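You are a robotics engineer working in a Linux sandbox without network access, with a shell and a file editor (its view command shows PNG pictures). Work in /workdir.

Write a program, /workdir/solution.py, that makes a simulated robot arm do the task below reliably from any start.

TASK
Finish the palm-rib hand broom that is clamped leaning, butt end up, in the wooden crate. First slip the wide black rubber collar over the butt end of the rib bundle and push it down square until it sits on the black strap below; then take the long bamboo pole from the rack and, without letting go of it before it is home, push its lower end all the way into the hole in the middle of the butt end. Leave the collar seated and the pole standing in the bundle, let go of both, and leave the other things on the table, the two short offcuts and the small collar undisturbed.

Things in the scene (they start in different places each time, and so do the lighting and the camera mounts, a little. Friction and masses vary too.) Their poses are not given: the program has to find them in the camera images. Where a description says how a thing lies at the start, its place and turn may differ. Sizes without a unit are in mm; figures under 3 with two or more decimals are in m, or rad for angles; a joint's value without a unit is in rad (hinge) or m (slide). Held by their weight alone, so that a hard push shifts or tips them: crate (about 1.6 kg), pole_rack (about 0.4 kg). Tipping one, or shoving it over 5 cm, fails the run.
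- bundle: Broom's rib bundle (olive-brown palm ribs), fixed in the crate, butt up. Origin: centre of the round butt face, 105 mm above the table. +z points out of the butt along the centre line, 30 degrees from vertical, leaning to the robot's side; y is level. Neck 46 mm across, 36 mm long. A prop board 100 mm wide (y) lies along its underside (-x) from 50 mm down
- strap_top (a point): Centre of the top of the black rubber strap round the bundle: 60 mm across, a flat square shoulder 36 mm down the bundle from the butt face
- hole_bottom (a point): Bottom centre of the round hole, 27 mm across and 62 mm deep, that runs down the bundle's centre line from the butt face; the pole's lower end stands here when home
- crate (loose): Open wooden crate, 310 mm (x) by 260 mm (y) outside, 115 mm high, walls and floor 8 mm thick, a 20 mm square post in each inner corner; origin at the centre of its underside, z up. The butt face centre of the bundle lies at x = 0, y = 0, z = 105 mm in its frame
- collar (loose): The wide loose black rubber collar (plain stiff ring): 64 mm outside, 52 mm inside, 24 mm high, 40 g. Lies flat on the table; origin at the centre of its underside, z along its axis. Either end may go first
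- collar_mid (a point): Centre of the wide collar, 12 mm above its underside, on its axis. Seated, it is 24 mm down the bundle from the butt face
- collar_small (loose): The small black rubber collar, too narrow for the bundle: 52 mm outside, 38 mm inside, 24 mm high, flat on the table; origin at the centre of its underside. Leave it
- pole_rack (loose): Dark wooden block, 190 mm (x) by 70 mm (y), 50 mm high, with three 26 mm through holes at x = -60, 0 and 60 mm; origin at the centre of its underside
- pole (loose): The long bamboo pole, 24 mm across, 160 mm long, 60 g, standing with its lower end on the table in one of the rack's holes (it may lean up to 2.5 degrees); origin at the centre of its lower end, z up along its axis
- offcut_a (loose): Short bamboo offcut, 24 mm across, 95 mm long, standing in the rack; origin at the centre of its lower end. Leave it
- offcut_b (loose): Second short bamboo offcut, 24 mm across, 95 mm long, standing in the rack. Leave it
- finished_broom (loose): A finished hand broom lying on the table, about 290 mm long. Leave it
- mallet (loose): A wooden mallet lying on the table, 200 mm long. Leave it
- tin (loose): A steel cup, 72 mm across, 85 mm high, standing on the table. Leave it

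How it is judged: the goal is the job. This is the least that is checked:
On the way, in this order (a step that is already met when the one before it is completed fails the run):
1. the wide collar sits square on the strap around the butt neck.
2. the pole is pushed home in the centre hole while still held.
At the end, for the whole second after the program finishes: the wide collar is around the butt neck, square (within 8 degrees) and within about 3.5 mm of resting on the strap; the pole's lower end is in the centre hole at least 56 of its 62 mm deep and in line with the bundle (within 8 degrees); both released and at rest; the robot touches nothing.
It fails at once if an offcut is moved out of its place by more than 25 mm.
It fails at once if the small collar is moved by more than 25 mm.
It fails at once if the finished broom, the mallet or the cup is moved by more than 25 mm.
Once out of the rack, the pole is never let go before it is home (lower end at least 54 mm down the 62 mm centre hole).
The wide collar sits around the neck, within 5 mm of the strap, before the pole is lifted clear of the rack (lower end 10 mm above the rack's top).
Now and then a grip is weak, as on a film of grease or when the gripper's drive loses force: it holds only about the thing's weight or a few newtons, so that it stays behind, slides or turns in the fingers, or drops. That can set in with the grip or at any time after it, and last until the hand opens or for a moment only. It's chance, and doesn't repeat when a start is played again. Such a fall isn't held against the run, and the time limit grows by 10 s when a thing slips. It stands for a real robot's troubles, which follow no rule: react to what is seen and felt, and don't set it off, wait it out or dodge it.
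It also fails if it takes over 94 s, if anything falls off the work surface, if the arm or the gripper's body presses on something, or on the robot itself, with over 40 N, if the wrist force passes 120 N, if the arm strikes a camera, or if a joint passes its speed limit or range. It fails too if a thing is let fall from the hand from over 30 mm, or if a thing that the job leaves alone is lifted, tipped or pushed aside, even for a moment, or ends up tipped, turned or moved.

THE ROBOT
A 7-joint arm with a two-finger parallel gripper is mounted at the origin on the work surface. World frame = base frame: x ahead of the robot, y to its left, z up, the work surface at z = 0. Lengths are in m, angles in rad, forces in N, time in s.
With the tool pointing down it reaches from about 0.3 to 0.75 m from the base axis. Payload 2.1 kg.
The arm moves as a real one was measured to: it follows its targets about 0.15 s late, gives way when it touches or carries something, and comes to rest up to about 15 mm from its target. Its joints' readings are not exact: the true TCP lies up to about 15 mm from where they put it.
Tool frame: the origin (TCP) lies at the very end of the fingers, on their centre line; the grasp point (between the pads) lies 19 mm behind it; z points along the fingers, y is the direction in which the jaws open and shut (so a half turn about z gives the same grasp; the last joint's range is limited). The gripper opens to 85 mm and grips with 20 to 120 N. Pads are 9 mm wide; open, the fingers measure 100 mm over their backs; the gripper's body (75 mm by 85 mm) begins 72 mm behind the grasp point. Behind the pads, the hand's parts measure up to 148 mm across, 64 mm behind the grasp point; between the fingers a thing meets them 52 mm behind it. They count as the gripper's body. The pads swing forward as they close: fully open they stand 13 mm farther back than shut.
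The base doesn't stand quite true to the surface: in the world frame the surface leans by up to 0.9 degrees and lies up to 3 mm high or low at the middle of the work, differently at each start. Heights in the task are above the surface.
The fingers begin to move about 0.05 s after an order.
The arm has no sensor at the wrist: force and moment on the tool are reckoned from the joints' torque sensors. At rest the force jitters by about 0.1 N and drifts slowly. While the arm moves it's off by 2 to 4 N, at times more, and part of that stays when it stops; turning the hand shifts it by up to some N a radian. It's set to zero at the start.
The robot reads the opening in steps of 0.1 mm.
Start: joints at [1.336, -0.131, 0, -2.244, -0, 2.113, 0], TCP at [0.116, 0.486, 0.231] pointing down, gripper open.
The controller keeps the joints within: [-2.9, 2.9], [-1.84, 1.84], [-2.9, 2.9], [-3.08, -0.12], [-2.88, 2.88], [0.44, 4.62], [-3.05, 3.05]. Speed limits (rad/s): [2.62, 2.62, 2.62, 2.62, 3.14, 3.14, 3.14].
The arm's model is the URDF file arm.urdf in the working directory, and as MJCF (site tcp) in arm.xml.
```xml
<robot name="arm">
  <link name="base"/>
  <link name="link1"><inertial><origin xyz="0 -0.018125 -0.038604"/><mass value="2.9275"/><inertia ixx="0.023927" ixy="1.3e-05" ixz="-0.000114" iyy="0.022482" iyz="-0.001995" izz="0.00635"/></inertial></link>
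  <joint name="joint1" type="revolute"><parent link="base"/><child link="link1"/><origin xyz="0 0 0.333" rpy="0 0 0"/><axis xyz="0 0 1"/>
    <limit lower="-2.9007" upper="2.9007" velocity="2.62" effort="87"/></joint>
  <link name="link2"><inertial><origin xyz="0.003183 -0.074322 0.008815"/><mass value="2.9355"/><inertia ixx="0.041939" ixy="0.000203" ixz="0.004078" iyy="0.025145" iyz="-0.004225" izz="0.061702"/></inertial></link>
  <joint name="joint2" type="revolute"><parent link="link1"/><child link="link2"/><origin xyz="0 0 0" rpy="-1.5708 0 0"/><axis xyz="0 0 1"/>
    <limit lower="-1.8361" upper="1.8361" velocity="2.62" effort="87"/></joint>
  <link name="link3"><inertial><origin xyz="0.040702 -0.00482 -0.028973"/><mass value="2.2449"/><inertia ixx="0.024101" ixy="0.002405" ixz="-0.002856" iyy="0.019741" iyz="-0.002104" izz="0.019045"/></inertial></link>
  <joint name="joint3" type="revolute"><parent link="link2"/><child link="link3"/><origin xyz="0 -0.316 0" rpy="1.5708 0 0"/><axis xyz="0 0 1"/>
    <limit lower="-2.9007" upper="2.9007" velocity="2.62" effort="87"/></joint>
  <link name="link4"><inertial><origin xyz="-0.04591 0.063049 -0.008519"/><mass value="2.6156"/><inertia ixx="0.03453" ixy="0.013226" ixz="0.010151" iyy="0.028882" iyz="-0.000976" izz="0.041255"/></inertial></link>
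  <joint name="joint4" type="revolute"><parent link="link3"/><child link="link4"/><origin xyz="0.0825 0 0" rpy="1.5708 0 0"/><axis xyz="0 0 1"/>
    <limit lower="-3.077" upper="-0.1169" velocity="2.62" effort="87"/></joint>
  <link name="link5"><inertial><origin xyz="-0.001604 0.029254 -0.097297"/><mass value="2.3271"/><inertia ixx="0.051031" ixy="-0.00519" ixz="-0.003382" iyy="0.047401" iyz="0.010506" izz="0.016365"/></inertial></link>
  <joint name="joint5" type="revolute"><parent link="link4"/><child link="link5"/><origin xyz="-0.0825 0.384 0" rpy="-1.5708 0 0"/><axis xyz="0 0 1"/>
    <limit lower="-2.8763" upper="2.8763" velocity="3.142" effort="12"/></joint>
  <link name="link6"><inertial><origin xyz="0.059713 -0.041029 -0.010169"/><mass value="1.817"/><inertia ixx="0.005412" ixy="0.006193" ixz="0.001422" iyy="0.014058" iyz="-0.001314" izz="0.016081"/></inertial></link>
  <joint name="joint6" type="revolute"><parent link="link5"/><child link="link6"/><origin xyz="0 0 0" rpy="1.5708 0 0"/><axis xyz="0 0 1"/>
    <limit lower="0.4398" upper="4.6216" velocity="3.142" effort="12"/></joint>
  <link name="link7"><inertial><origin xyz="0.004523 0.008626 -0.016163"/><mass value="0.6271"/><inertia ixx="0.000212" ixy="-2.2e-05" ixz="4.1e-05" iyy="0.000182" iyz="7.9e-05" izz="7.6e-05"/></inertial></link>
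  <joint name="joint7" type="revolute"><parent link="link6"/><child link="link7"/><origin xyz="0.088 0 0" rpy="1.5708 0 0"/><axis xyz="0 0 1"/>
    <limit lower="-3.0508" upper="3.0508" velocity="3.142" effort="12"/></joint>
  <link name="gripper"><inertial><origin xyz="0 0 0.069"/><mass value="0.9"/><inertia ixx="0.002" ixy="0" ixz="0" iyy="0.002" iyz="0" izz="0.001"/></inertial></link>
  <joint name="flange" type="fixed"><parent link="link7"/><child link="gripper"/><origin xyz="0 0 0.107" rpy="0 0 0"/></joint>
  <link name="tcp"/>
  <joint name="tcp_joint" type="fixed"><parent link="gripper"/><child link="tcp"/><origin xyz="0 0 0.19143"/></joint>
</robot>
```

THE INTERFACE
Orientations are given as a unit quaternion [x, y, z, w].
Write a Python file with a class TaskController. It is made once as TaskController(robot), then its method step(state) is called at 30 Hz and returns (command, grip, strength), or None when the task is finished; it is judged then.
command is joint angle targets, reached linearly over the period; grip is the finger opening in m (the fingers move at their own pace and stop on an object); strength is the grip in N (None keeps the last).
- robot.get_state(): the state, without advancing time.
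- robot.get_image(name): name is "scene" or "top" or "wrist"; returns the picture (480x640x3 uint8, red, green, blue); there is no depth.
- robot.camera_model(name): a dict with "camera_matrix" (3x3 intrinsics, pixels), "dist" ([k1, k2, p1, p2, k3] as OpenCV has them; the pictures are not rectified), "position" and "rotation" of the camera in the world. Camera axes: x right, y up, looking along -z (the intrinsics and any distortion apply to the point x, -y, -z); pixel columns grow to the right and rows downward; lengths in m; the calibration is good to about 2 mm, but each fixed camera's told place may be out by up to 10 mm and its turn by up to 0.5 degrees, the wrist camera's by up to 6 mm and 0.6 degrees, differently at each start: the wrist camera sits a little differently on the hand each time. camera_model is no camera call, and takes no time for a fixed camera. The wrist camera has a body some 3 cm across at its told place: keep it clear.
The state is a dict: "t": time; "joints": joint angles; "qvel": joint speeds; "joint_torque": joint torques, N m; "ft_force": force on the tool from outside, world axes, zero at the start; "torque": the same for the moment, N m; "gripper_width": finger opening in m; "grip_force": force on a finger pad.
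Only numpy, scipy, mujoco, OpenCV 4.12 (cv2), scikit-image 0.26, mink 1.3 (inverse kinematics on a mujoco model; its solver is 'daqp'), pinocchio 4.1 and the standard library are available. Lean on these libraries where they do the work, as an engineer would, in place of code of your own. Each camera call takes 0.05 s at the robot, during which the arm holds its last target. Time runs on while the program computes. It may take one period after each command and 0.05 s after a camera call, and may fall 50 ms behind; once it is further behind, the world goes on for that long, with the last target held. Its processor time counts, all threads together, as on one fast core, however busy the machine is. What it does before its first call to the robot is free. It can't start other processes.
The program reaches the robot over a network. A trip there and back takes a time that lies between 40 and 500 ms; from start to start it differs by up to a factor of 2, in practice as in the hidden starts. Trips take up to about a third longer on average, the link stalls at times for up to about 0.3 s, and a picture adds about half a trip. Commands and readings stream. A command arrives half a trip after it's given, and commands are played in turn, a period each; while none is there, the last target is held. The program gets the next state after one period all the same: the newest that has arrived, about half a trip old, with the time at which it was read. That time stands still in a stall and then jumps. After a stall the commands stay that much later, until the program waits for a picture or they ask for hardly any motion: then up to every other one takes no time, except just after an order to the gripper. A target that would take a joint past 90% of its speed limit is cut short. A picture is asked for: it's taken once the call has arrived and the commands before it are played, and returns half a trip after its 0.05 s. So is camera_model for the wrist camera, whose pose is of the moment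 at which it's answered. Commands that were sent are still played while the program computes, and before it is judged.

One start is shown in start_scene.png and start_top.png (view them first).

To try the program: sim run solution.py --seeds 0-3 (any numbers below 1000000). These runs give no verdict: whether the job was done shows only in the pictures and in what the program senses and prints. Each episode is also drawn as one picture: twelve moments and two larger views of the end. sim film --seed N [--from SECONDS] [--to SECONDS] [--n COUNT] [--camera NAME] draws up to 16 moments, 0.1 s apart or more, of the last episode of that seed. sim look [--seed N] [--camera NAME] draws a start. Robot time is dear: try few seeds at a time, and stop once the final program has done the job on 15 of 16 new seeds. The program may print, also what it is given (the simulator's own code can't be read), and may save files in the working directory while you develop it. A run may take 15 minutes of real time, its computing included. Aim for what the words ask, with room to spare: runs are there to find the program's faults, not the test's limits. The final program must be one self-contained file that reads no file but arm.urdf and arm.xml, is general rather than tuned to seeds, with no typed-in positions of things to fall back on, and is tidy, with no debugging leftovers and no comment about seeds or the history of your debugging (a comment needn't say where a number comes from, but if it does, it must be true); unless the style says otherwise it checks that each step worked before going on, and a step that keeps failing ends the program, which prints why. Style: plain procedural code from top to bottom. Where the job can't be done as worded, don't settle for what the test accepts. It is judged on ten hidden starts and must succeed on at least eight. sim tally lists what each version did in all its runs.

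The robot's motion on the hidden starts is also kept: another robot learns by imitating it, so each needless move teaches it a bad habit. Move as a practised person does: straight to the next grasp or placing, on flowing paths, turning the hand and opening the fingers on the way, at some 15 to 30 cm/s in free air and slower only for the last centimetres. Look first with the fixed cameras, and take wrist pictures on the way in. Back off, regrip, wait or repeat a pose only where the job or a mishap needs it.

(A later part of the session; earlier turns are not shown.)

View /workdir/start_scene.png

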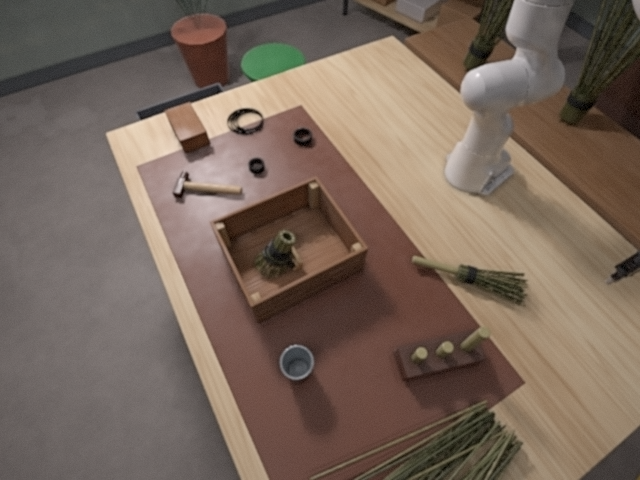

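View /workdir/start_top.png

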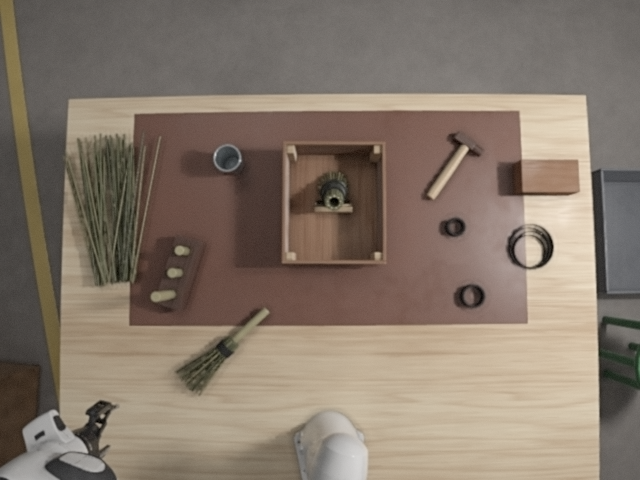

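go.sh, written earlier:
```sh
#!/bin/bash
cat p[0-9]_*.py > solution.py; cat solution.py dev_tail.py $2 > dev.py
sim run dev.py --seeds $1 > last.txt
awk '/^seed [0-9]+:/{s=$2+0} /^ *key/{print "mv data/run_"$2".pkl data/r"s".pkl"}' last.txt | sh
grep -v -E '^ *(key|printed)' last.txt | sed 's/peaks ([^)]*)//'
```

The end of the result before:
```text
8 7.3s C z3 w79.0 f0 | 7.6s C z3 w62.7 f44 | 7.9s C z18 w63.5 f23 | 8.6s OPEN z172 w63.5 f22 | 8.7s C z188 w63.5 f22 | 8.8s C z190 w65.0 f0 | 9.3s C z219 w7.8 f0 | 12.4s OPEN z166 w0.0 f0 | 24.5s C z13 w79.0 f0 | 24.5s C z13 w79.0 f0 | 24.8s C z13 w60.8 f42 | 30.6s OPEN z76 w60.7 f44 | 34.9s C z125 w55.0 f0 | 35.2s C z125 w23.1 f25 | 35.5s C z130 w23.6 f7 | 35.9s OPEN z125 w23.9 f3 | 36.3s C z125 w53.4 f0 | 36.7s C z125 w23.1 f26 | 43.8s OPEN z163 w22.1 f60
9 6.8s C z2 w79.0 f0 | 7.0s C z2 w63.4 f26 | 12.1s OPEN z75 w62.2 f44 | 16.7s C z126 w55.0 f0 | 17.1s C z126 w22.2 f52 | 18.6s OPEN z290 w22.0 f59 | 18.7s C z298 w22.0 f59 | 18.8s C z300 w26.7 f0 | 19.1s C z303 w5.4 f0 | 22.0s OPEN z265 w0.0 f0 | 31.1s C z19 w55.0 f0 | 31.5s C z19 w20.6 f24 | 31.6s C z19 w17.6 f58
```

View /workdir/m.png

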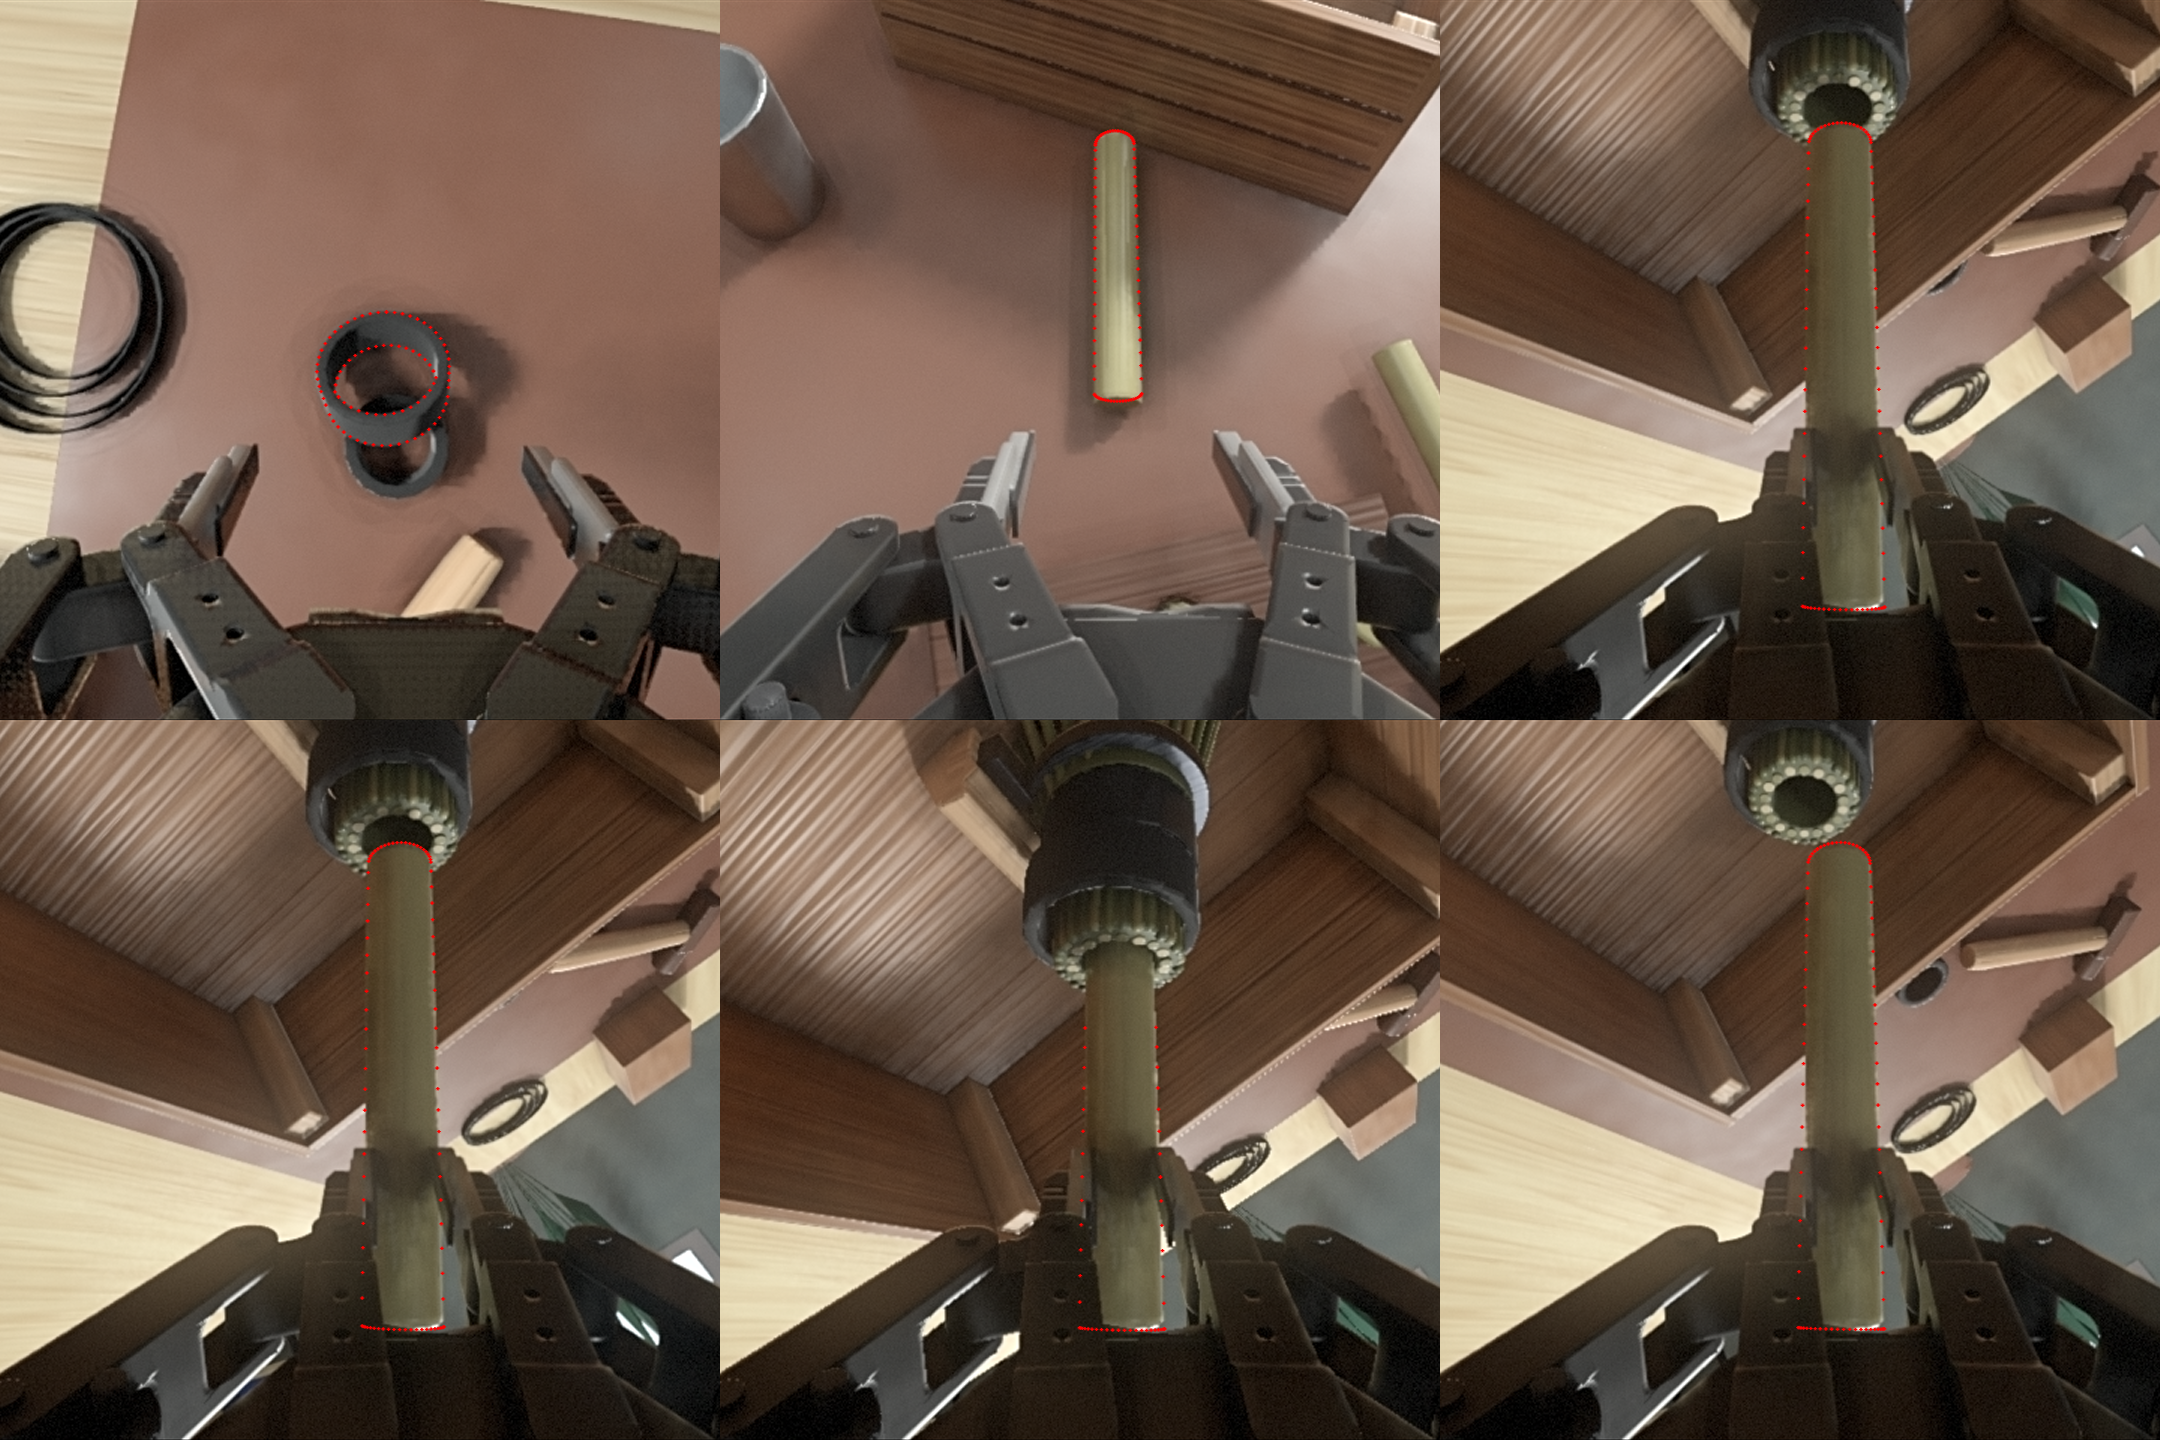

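```bash
cd /workdir && wc -l p[0-9]_*.py && cat go.sh ed.py dev_tail.py f2.py && cat p0_head.py p3_arm.py
```

```bash
cd /workdir && cat p9_job.py
```

```bash
cd /workdir && cat p2_wrist.py
```

```bash
cd /workdir && cat p1_fixed.py p4_plan.py
```

```text
  179 p0_head.py
  140 p1_fixed.py
  240 p2_wrist.py
  183 p3_arm.py
  144 p4_plan.py
  344 p9_job.py
 1230 total
#!/bin/bash
cat p[0-9]_*.py > solution.py; cat solution.py dev_tail.py $2 > dev.py
sim run dev.py --seeds $1 > last.txt
awk '/^seed [0-9]+:/{s=$2+0} /^ *key/{print "mv data/run_"$2".pkl data/r"s".pkl"}' last.txt | sh
grep -v -E '^ *(key|printed)' last.txt | sed 's/peaks ([^)]*)//'
def sub(f,a,b):
    s=open(f).read();assert a in s,(f,a);open(f,'w').write(s.replace(a,b))
def cut(f,a,b,new):
    s=open(f).read();i=s.index(a);j=s.index(b,i);open(f,'w').write(s[:i]+new+s[j:])
H,F,W,A,P,J='p0_head.py','p1_fixed.py','p2_wrist.py','p3_arm.py','p4_plan.py','p9_job.py'


# ---- development logging (not part of the solution)
import pickle as _pk
_L={'steps':[],'ev':[]}
def _wrap(name):
    f=globals()[name]
    def g(*a,**k):
        r=f(*a,**k)
        if name in('wrist_view','fixed_view'): e=(tuple(r),hand_pose(a[0]),a[0].state)
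        elif name=='fit_outline': e=(getattr(a[2],'func',a[2]).__name__,a[3],r,outline_in_view(a[0],a[2],r[0])[1])
        else: e=(a[1],r)
        _L['ev'].append((name,len(_L['steps']),e)); return r
    globals()[name]=g
for _n in('wrist_view','fixed_view','fit_outline','measure_butt'): _wrap(_n)
_TC=TaskController
class TaskController(_TC):
    def __init__(s,r):
        _L['steps'].clear();_L['ev'].clear();super().__init__(r);s.key=None
    def step(s,st):
        if s.key is None: s.key=int(s.arm.robot.camera_model('top')['position'][0]*1e7);print('key',s.key)
        r=None
        try: r=super().step(st)
        finally:
            if r is None: _pk.dump(_L,open(f'data/run_{s.key}.pkl','wb'))
        if r is not None:
            r=_fault(s,st,r)
            _L['steps'].append((st,s.arm.plan[-1],r,s.arm.trim))
        return r
def _fault(s,st,r): return r
def _fault(s,st,r):
    a=s.arm;p=planned_pose(a)[:3,3]
    if not hasattr(s,'n'): s.n=0;s.p0=None
    if r[1]==0 and holding(a,POLE) and s.p0 is None: s.p0=p
    if s.p0 is not None and s.n<14 and (s.n or np.linalg.norm((p-s.p0)[:2])>0.07):
        s.n+=1
        return r[0],(POLE.width+.006 if s.n<6 else 0),r[2]
    return r
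"""Finish the palm-rib broom: seat the wide collar, then push the pole home.

The fixed cameras give the layout. Each grasp and fit is then measured with the
wrist camera, which sees the fingers, the held thing and its target in one
picture, so that the errors of the joints and of the camera mounts cancel.

Poses are 4x4 matrices. The collar and the pole have their origin at the centre
of the lower end and z up their axis. Functions that move the arm are
generators that yield one command per period; the job itself is at the bottom.
"""
from collections import deque, namedtuple
from functools import partial
from types import SimpleNamespace

import cv2
import mink
import mujoco
import numpy as np
from scipy.interpolate import CubicSpline
from scipy.ndimage import gaussian_filter1d
from scipy.optimize import least_squares
from scipy.spatial.transform import Rotation

cv2.setNumThreads(1)

PERIOD = 1 / 30

# The things.
CRATE_HALF = np.array([0.155, 0.130])
CRATE_HEIGHT = 0.115
CRATE_WALL = 0.008
BUTT_HEIGHT = 0.105
BUTT_LEAN = np.radians(30)
NECK_LENGTH = 0.036
HOLE_DEPTH = 0.062
RIB_RING_RADIUS = 0.0165  # the pale rib ends that ring the hole
RIB_COUNT = 18
COLLAR_RADIUS = 0.032
COLLAR_BORE = 0.026
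COLLAR_HEIGHT = 0.024
SMALL_COLLAR_RADIUS = 0.026
POLE_RADIUS = 0.012
POLE_LENGTH = 0.160
FACET = 0.0004  # the collar and the pole are polygons, on average this much slimmer than stated
BEVEL = 0.0008
OFFCUT_LENGTH = 0.095
RACK_HEIGHT = 0.050
RACK_PITCH = 0.060

# The hand.
FULL_OPENING = 0.085
PAD_CORNER = (0.0041, 0.0430, -0.013)  # of the open hand, as the wrist camera sees it
CLEAR_VIEW = (635, 410)  # columns and rows of the wrist picture that the palm leaves free

# The arm's servo, fitted to recorded motion: springs and dampers at the joints
# and at the flange, working against dry friction and a steady load.
JOINT_SPRING = np.diag([40.0, 30, 50, 25, 35, 25, 10])
JOINT_DAMPER = np.diag([5.2, 6.6, 5.8, 5.1, 3.4, 2.2, 1.15])
FLANGE_SPRING = np.diag([730.0] * 3 + [14.0] * 3)
FLANGE_DAMPER = np.diag([31.0] * 3 + [1.7] * 3)
JOINT_FRICTION = np.array([0.92, 1.25, 0.55, 0.62, 0.87, 0.78, 0.33])
JOINT_LOAD = np.array([-0.08, -1.27, 0.0, 0.45, 0.03, 0.25, 0.03])
# What the joints' readings usually fall short of the true angles, fitted to wrist pictures.
JOINT_OFFSETS = np.array([-0.014, 0.003, 0.011, -0.007, 0.030, -0.016, -0.042])

View = namedtuple("View", "image matrix dist pose")


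class JobFailed(Exception):
    """A step could not be done; the message says why."""


# ---------------------------------------------------------------- geometry

def make_pose(rotation, position):
    pose = np.eye(4)
    pose[:3, :3], pose[:3, 3] = rotation, position
    return pose


def shift(x=0.0, y=0.0, z=0.0):
    return make_pose(np.eye(3), [x, y, z])


def turn(axes, angles):
    return make_pose(Rotation.from_euler(axes, angles).as_matrix(), 0)


def between(start, end, share):
    """The pose this share of the way from start to end."""
    whole = Rotation.from_matrix(start[:3, :3].T @ end[:3, :3]).as_rotvec()
    return make_pose(start[:3, :3] @ cv2.Rodrigues(share * whole)[0], (start + share * (end - start))[:3, 3])


def lean(pose):
    """The angle between a pose's z axis and its frame's."""
    return np.arccos(np.clip(pose[2, 2], -1, 1))


def wrapped(angle):
    return (angle + np.pi) % (2 * np.pi) - np.pi


def inverse(pose):
    return np.linalg.inv(pose)


def transform(pose, points):
    return np.asarray(points) @ pose[:3, :3].T + pose[:3, 3]


def unit(vectors):
    return vectors / (np.linalg.norm(vectors, axis=-1, keepdims=True) + 1e-12)


def spokes(count):
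    """Unit vectors evenly spaced round the z axis."""
    angles = np.arange(count) * 2 * np.pi / count
    return np.c_[np.cos(angles), np.sin(angles), np.zeros(count)]


def span(half, step):
    count = round(half / step)
    return np.arange(-count, count + 1) * step


def lattice(*axes):
    return np.stack(np.meshgrid(*axes, indexing="ij"), -1)


# ---------------------------------------------------------------- pictures

def camera_pose(model):
    """The camera's pose with OpenCV's axes: x right, y down, z ahead."""
    rotation = Rotation.from_quat(model["rotation"]).as_matrix()
    return make_pose(rotation * [1, -1, -1], model["position"])


def project(view, points):
    local = (np.asarray(points) - view.pose[:3, 3]) @ view.pose[:3, :3]
    xy = local[..., :2] / np.maximum(local[..., 2:], 1e-3)
    r2 = np.minimum(xy[..., :1] ** 2 + xy[..., 1:] ** 2, 2.0)
    k1, k2, _, _, k3 = view.dist
    return xy * (1 + r2 * (k1 + r2 * (k2 + r2 * k3))) * np.diag(view.matrix)[:2] + view.matrix[:2, 2]


def point_at_height(view, pixel, height):
    xy = cv2.undistortPoints(np.float64([[pixel]]), view.matrix, view.dist).ravel()
    ray = view.pose[:3, :3] @ [*xy, 1]
    return view.pose[:3, 3] + ray * (height - view.pose[2, 3]) / ray[2]


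def sample(image, pixels):
    return cv2.remap(image, np.float32(pixels), None, cv2.INTER_LINEAR, borderMode=cv2.BORDER_REPLICATE)


def blur(image, sigma):
    return cv2.GaussianBlur(np.float32(image), (0, 0), sigma)


def disc(size):
    return cv2.getStructuringElement(cv2.MORPH_ELLIPSE, (size, size))


def log_colours(image):
    """Logarithms of red, green and blue: their differences ignore the brightness."""
    return cv2.split(cv2.log(blur(image, 0.7) + 15))


def rubber_likeness(image):
    red, _, blue = log_colours(image)
    return blue - 1.3 * red


def bamboo_likeness(image, paleness=0.3):
    red, green, blue = log_colours(image)
    return paleness * green + 2 * np.minimum(green - red, 0) + (1 - paleness / 2) * (green - blue)


# ----------------------------------------------------------------- the arm

FAST = 0.28
BRISK = 0.15
SLOW = 0.06
CREEP = 0.025
ACCELERATION = 0.7
BRAKING = 0.4
METRES_PER_RADIAN = 0.2  # weighs a joint's turn against the hand's travel


def make_arm(robot):
    model = mujoco.MjModel.from_xml_path("arm.xml")
    return SimpleNamespace(
        robot=robot, model=model, config=mink.Configuration(model),
        tasks=[mink.FrameTask("tcp", "site", 1.0, 0.3),
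               mink.PostureTask(model, np.array([1, 1, 2.2, 1, 1.5, 1, 0.7]) * 1e-3)],
        limits=[mink.ConfigurationLimit(model, min_distance_from_limits=0.07)],
        state=None, camera=None, mount=None, opening=FULL_OPENING, strength=40.0,
        offsets=np.zeros(7),  # true joint angles less their readings
        plan=deque(maxlen=18),  # the latest planned joint angles
        trim=np.zeros(7),  # added to the plan, to cancel what the servo model misses
        sliding=np.zeros(7))  # the way each joint's friction acts, from -1 to 1


def tool_pose(arm, joints):
    arm.config.update(joints + arm.offsets)
    return arm.config.get_transform_frame_to_world("tcp", "site").as_matrix()


def hand_pose(arm):
    return tool_pose(arm, arm.state["joints"])


def planned_pose(arm):
    return tool_pose(arm, arm.plan[-1])


def solve_joints(arm, pose, guess, rounds=12):
    """Joint angles near the guess that give the tool this pose, or None."""
    reach, posture = arm.tasks
    arm.config.update(guess + arm.offsets)
    reach.set_target(mink.SE3.from_matrix(pose))
    # The upper arm and the forearm untwist a little with every centimetre travelled.
    untwist = np.array([0, 0, 1, 0, 1, 0, 0]) * min(6 * np.linalg.norm(reach.compute_error(arm.config)[:3]), 1)
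    posture.set_target(arm.config.q * (1 - untwist))
    for _ in range(rounds):
        step = mink.solve_ik(arm.config, arm.tasks, 1.0, "daqp", limits=arm.limits)
        arm.config.integrate_inplace(step, 0.3 / max(abs(step).max(), 0.3))
        if np.linalg.norm(reach.compute_error(arm.config)) < 5e-5:
            return arm.config.q - arm.offsets
        posture.set_target(arm.config.q)
    return None


def tracking_error(arm):
    """How far the joints are off the recent plan; the readings are late by an unknown time."""
    recent = np.array(arm.plan)[:-2]
    legs = np.diff(recent, axis=0)
    along = np.sum((arm.state["joints"] - recent[:-1]) * legs, 1) / (np.sum(legs ** 2, 1) + 1e-12)
    errors = recent[:-1] + np.clip(along, 0, 1)[:, None] * legs - arm.state["joints"]
    return errors[np.linalg.norm(errors, axis=1).argmin()]


def command(arm, joints, touching=False):
    """The order that makes the soft, sticky servo really follow these joint angles."""
    step = joints - arm.plan[-1]
    acceleration = (step - arm.plan[-1] + arm.plan[-2]) / PERIOD ** 2
    calm = np.clip(1.3 - abs(np.diff(arm.plan, axis=0)[-10:]).max() / (0.6 * PERIOD), 0.15, 1)
    trim_step = (0.0 if touching else 2.0 * calm) * PERIOD * np.clip(tracking_error(arm), -0.006, 0.006)
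    arm.plan.append(joints)
    arm.trim = np.clip(arm.trim + trim_step, -0.02, 0.02)
    arm.sliding = np.clip(arm.sliding + (step + trim_step) / 0.0007, -1, 1)

    arm.config.update(joints)
    jacobian = arm.config.get_frame_jacobian("gripper", "body")
    spring = JOINT_SPRING + jacobian.T @ FLANGE_SPRING @ jacobian
    damper = JOINT_DAMPER + jacobian.T @ FLANGE_DAMPER @ jacobian
    mujoco.mj_forward(arm.model, arm.config.data)
    torque = np.zeros(7)
    mujoco.mj_mulM(arm.model, arm.config.data, torque, np.clip(acceleration, -4, 4))
    torque += damper @ step / PERIOD + JOINT_FRICTION * arm.sliding + JOINT_LOAD
    return joints + arm.trim + np.linalg.solve(spring, torque), arm.opening, arm.strength


def hold(arm, seconds, touching=False):
    for _ in range(round(seconds / PERIOD)):
        yield command(arm, arm.plan[-1], touching)


def plan_path(arm, legs):
    """Joint angles, one row a period, along legs (end pose, speed) with rounded corners."""
    corners = [planned_pose(arm)] + [pose for pose, _ in legs]
    middles = [between(a, b, 0.5) for a, b in zip(corners, corners[1:])]
    entries, exits = corners[:1] + middles, middles + corners[-1:]
    for end in (0, -1):
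        corners[end] = between(entries[end], exits[end], 0.5)
    speeds = [speed for _, speed in legs]
    joints, caps = [arm.plan[-1]], [0.0]
    for entry, corner, end, before, after in zip(entries, corners, exits, speeds[:1] + speeds, speeds + speeds[-1:]):
        size = np.linalg.norm((end - entry) * [0.1, 0.1, 0.1, 1])
        for u in np.linspace(0, 1, 4 + int(size / 0.025))[1:]:
            pose = between(between(entry, corner, u), between(corner, end, u), u)
            joints.append(solve_joints(arm, pose, joints[-1]))
            caps.append(before + u * (after - before))
            if joints[-1] is None:
                raise JobFailed(f"the arm cannot reach {np.round(pose[:3, 3], 3)}")

    places = np.array([tool_pose(arm, q)[:3, 3] for q in joints])
    lengths = np.maximum(np.linalg.norm(np.diff(places, axis=0), axis=1),
                         METRES_PER_RADIAN * abs(np.diff(joints, axis=0)).max(1))
    marks = np.r_[0, np.cumsum(lengths + 1e-7)]
    fine = np.linspace(0, marks[-1], 200)
    limit = np.interp(fine, marks[1:], caps[1:]) ** 2
    limit[[0, -1]] = 0
    ahead = fine - fine[:, None]
    speed = np.sqrt(np.min(limit + 2 * np.maximum(BRAKING * ahead, -ACCELERATION * ahead), axis=1))
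    times = np.r_[0, np.cumsum(2 * np.diff(fine) / (speed[1:] + speed[:-1]))]
    progress = np.interp(np.arange(-2 * PERIOD, times[-1] + 3 * PERIOD, PERIOD), times, fine)
    return gaussian_filter1d(CubicSpline(marks, joints)(progress), 1.5, axis=0, mode="nearest")


def move(arm, *legs, stop=None, touching=False):
    """Move through the legs in one flow. Returns False if stop() cut the move short."""
    for joints in plan_path(arm, legs):
        if stop and stop():
            step = arm.plan[-1] - arm.plan[-2]
            for share in np.linspace(1, 0, 2 + int(abs(step).max() / 0.006))[1:]:
                yield command(arm, arm.plan[-1] + share * step, touching)
            return False
        yield command(arm, joints, touching)
    return True


def set_fingers(arm, opening, touching=False):
    """Open or close the fingers, and wait until they have arrived or stopped on something."""
    arm.opening = opening
    first = arm.state
    for _ in range(45):
        before = arm.state
        yield command(arm, arm.plan[-1], touching)
        width = arm.state["gripper_width"]
        stopped = arm.state["t"] > before["t"] and abs(width - before["gripper_width"]) < 0.00015
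        if abs(width - opening) < 0.003 or (stopped and abs(width - first["gripper_width"]) > 0.003):
            return


def adopt_position(arm):
    """Plan on from where the free, resting arm really is; the order it gets stays the same."""
    arm.trim += arm.plan[-1] - arm.state["joints"]
    arm.plan.extend([np.array(arm.state["joints"])] * arm.plan.maxlen)


def force_gauge(arm):
    """A function, called once a period, that gives the new force on the hand without the slow drift."""
    zero = np.array(arm.state["ft_force"], float)

    def read():
        zero[:] += (arm.state["ft_force"] - zero) * PERIOD / 1.5
        return arm.state["ft_force"] - zero

    return read


def fixed_view(arm, name):
    model = arm.robot.camera_model(name)
    return View(arm.robot.get_image(name), model["camera_matrix"], model["dist"], camera_pose(model))


def wrist_view(arm):
    image = arm.robot.get_image("wrist")
    arm.state = arm.robot.get_state()
    return View(image, arm.camera["camera_matrix"], arm.camera["dist"], hand_pose(arm) @ arm.mount)


def wake_up(arm):
    arm.plan.extend([np.array(arm.state["joints"])] * arm.plan.maxlen)
    arm.camera = arm.robot.camera_model("wrist")
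    arm.mount = inverse(hand_pose(arm)) @ camera_pose(arm.camera)
    arm.mount = calibrate_mount(wrist_view(arm)._replace(pose=arm.mount))
    arm.offsets = JOINT_OFFSETS
```

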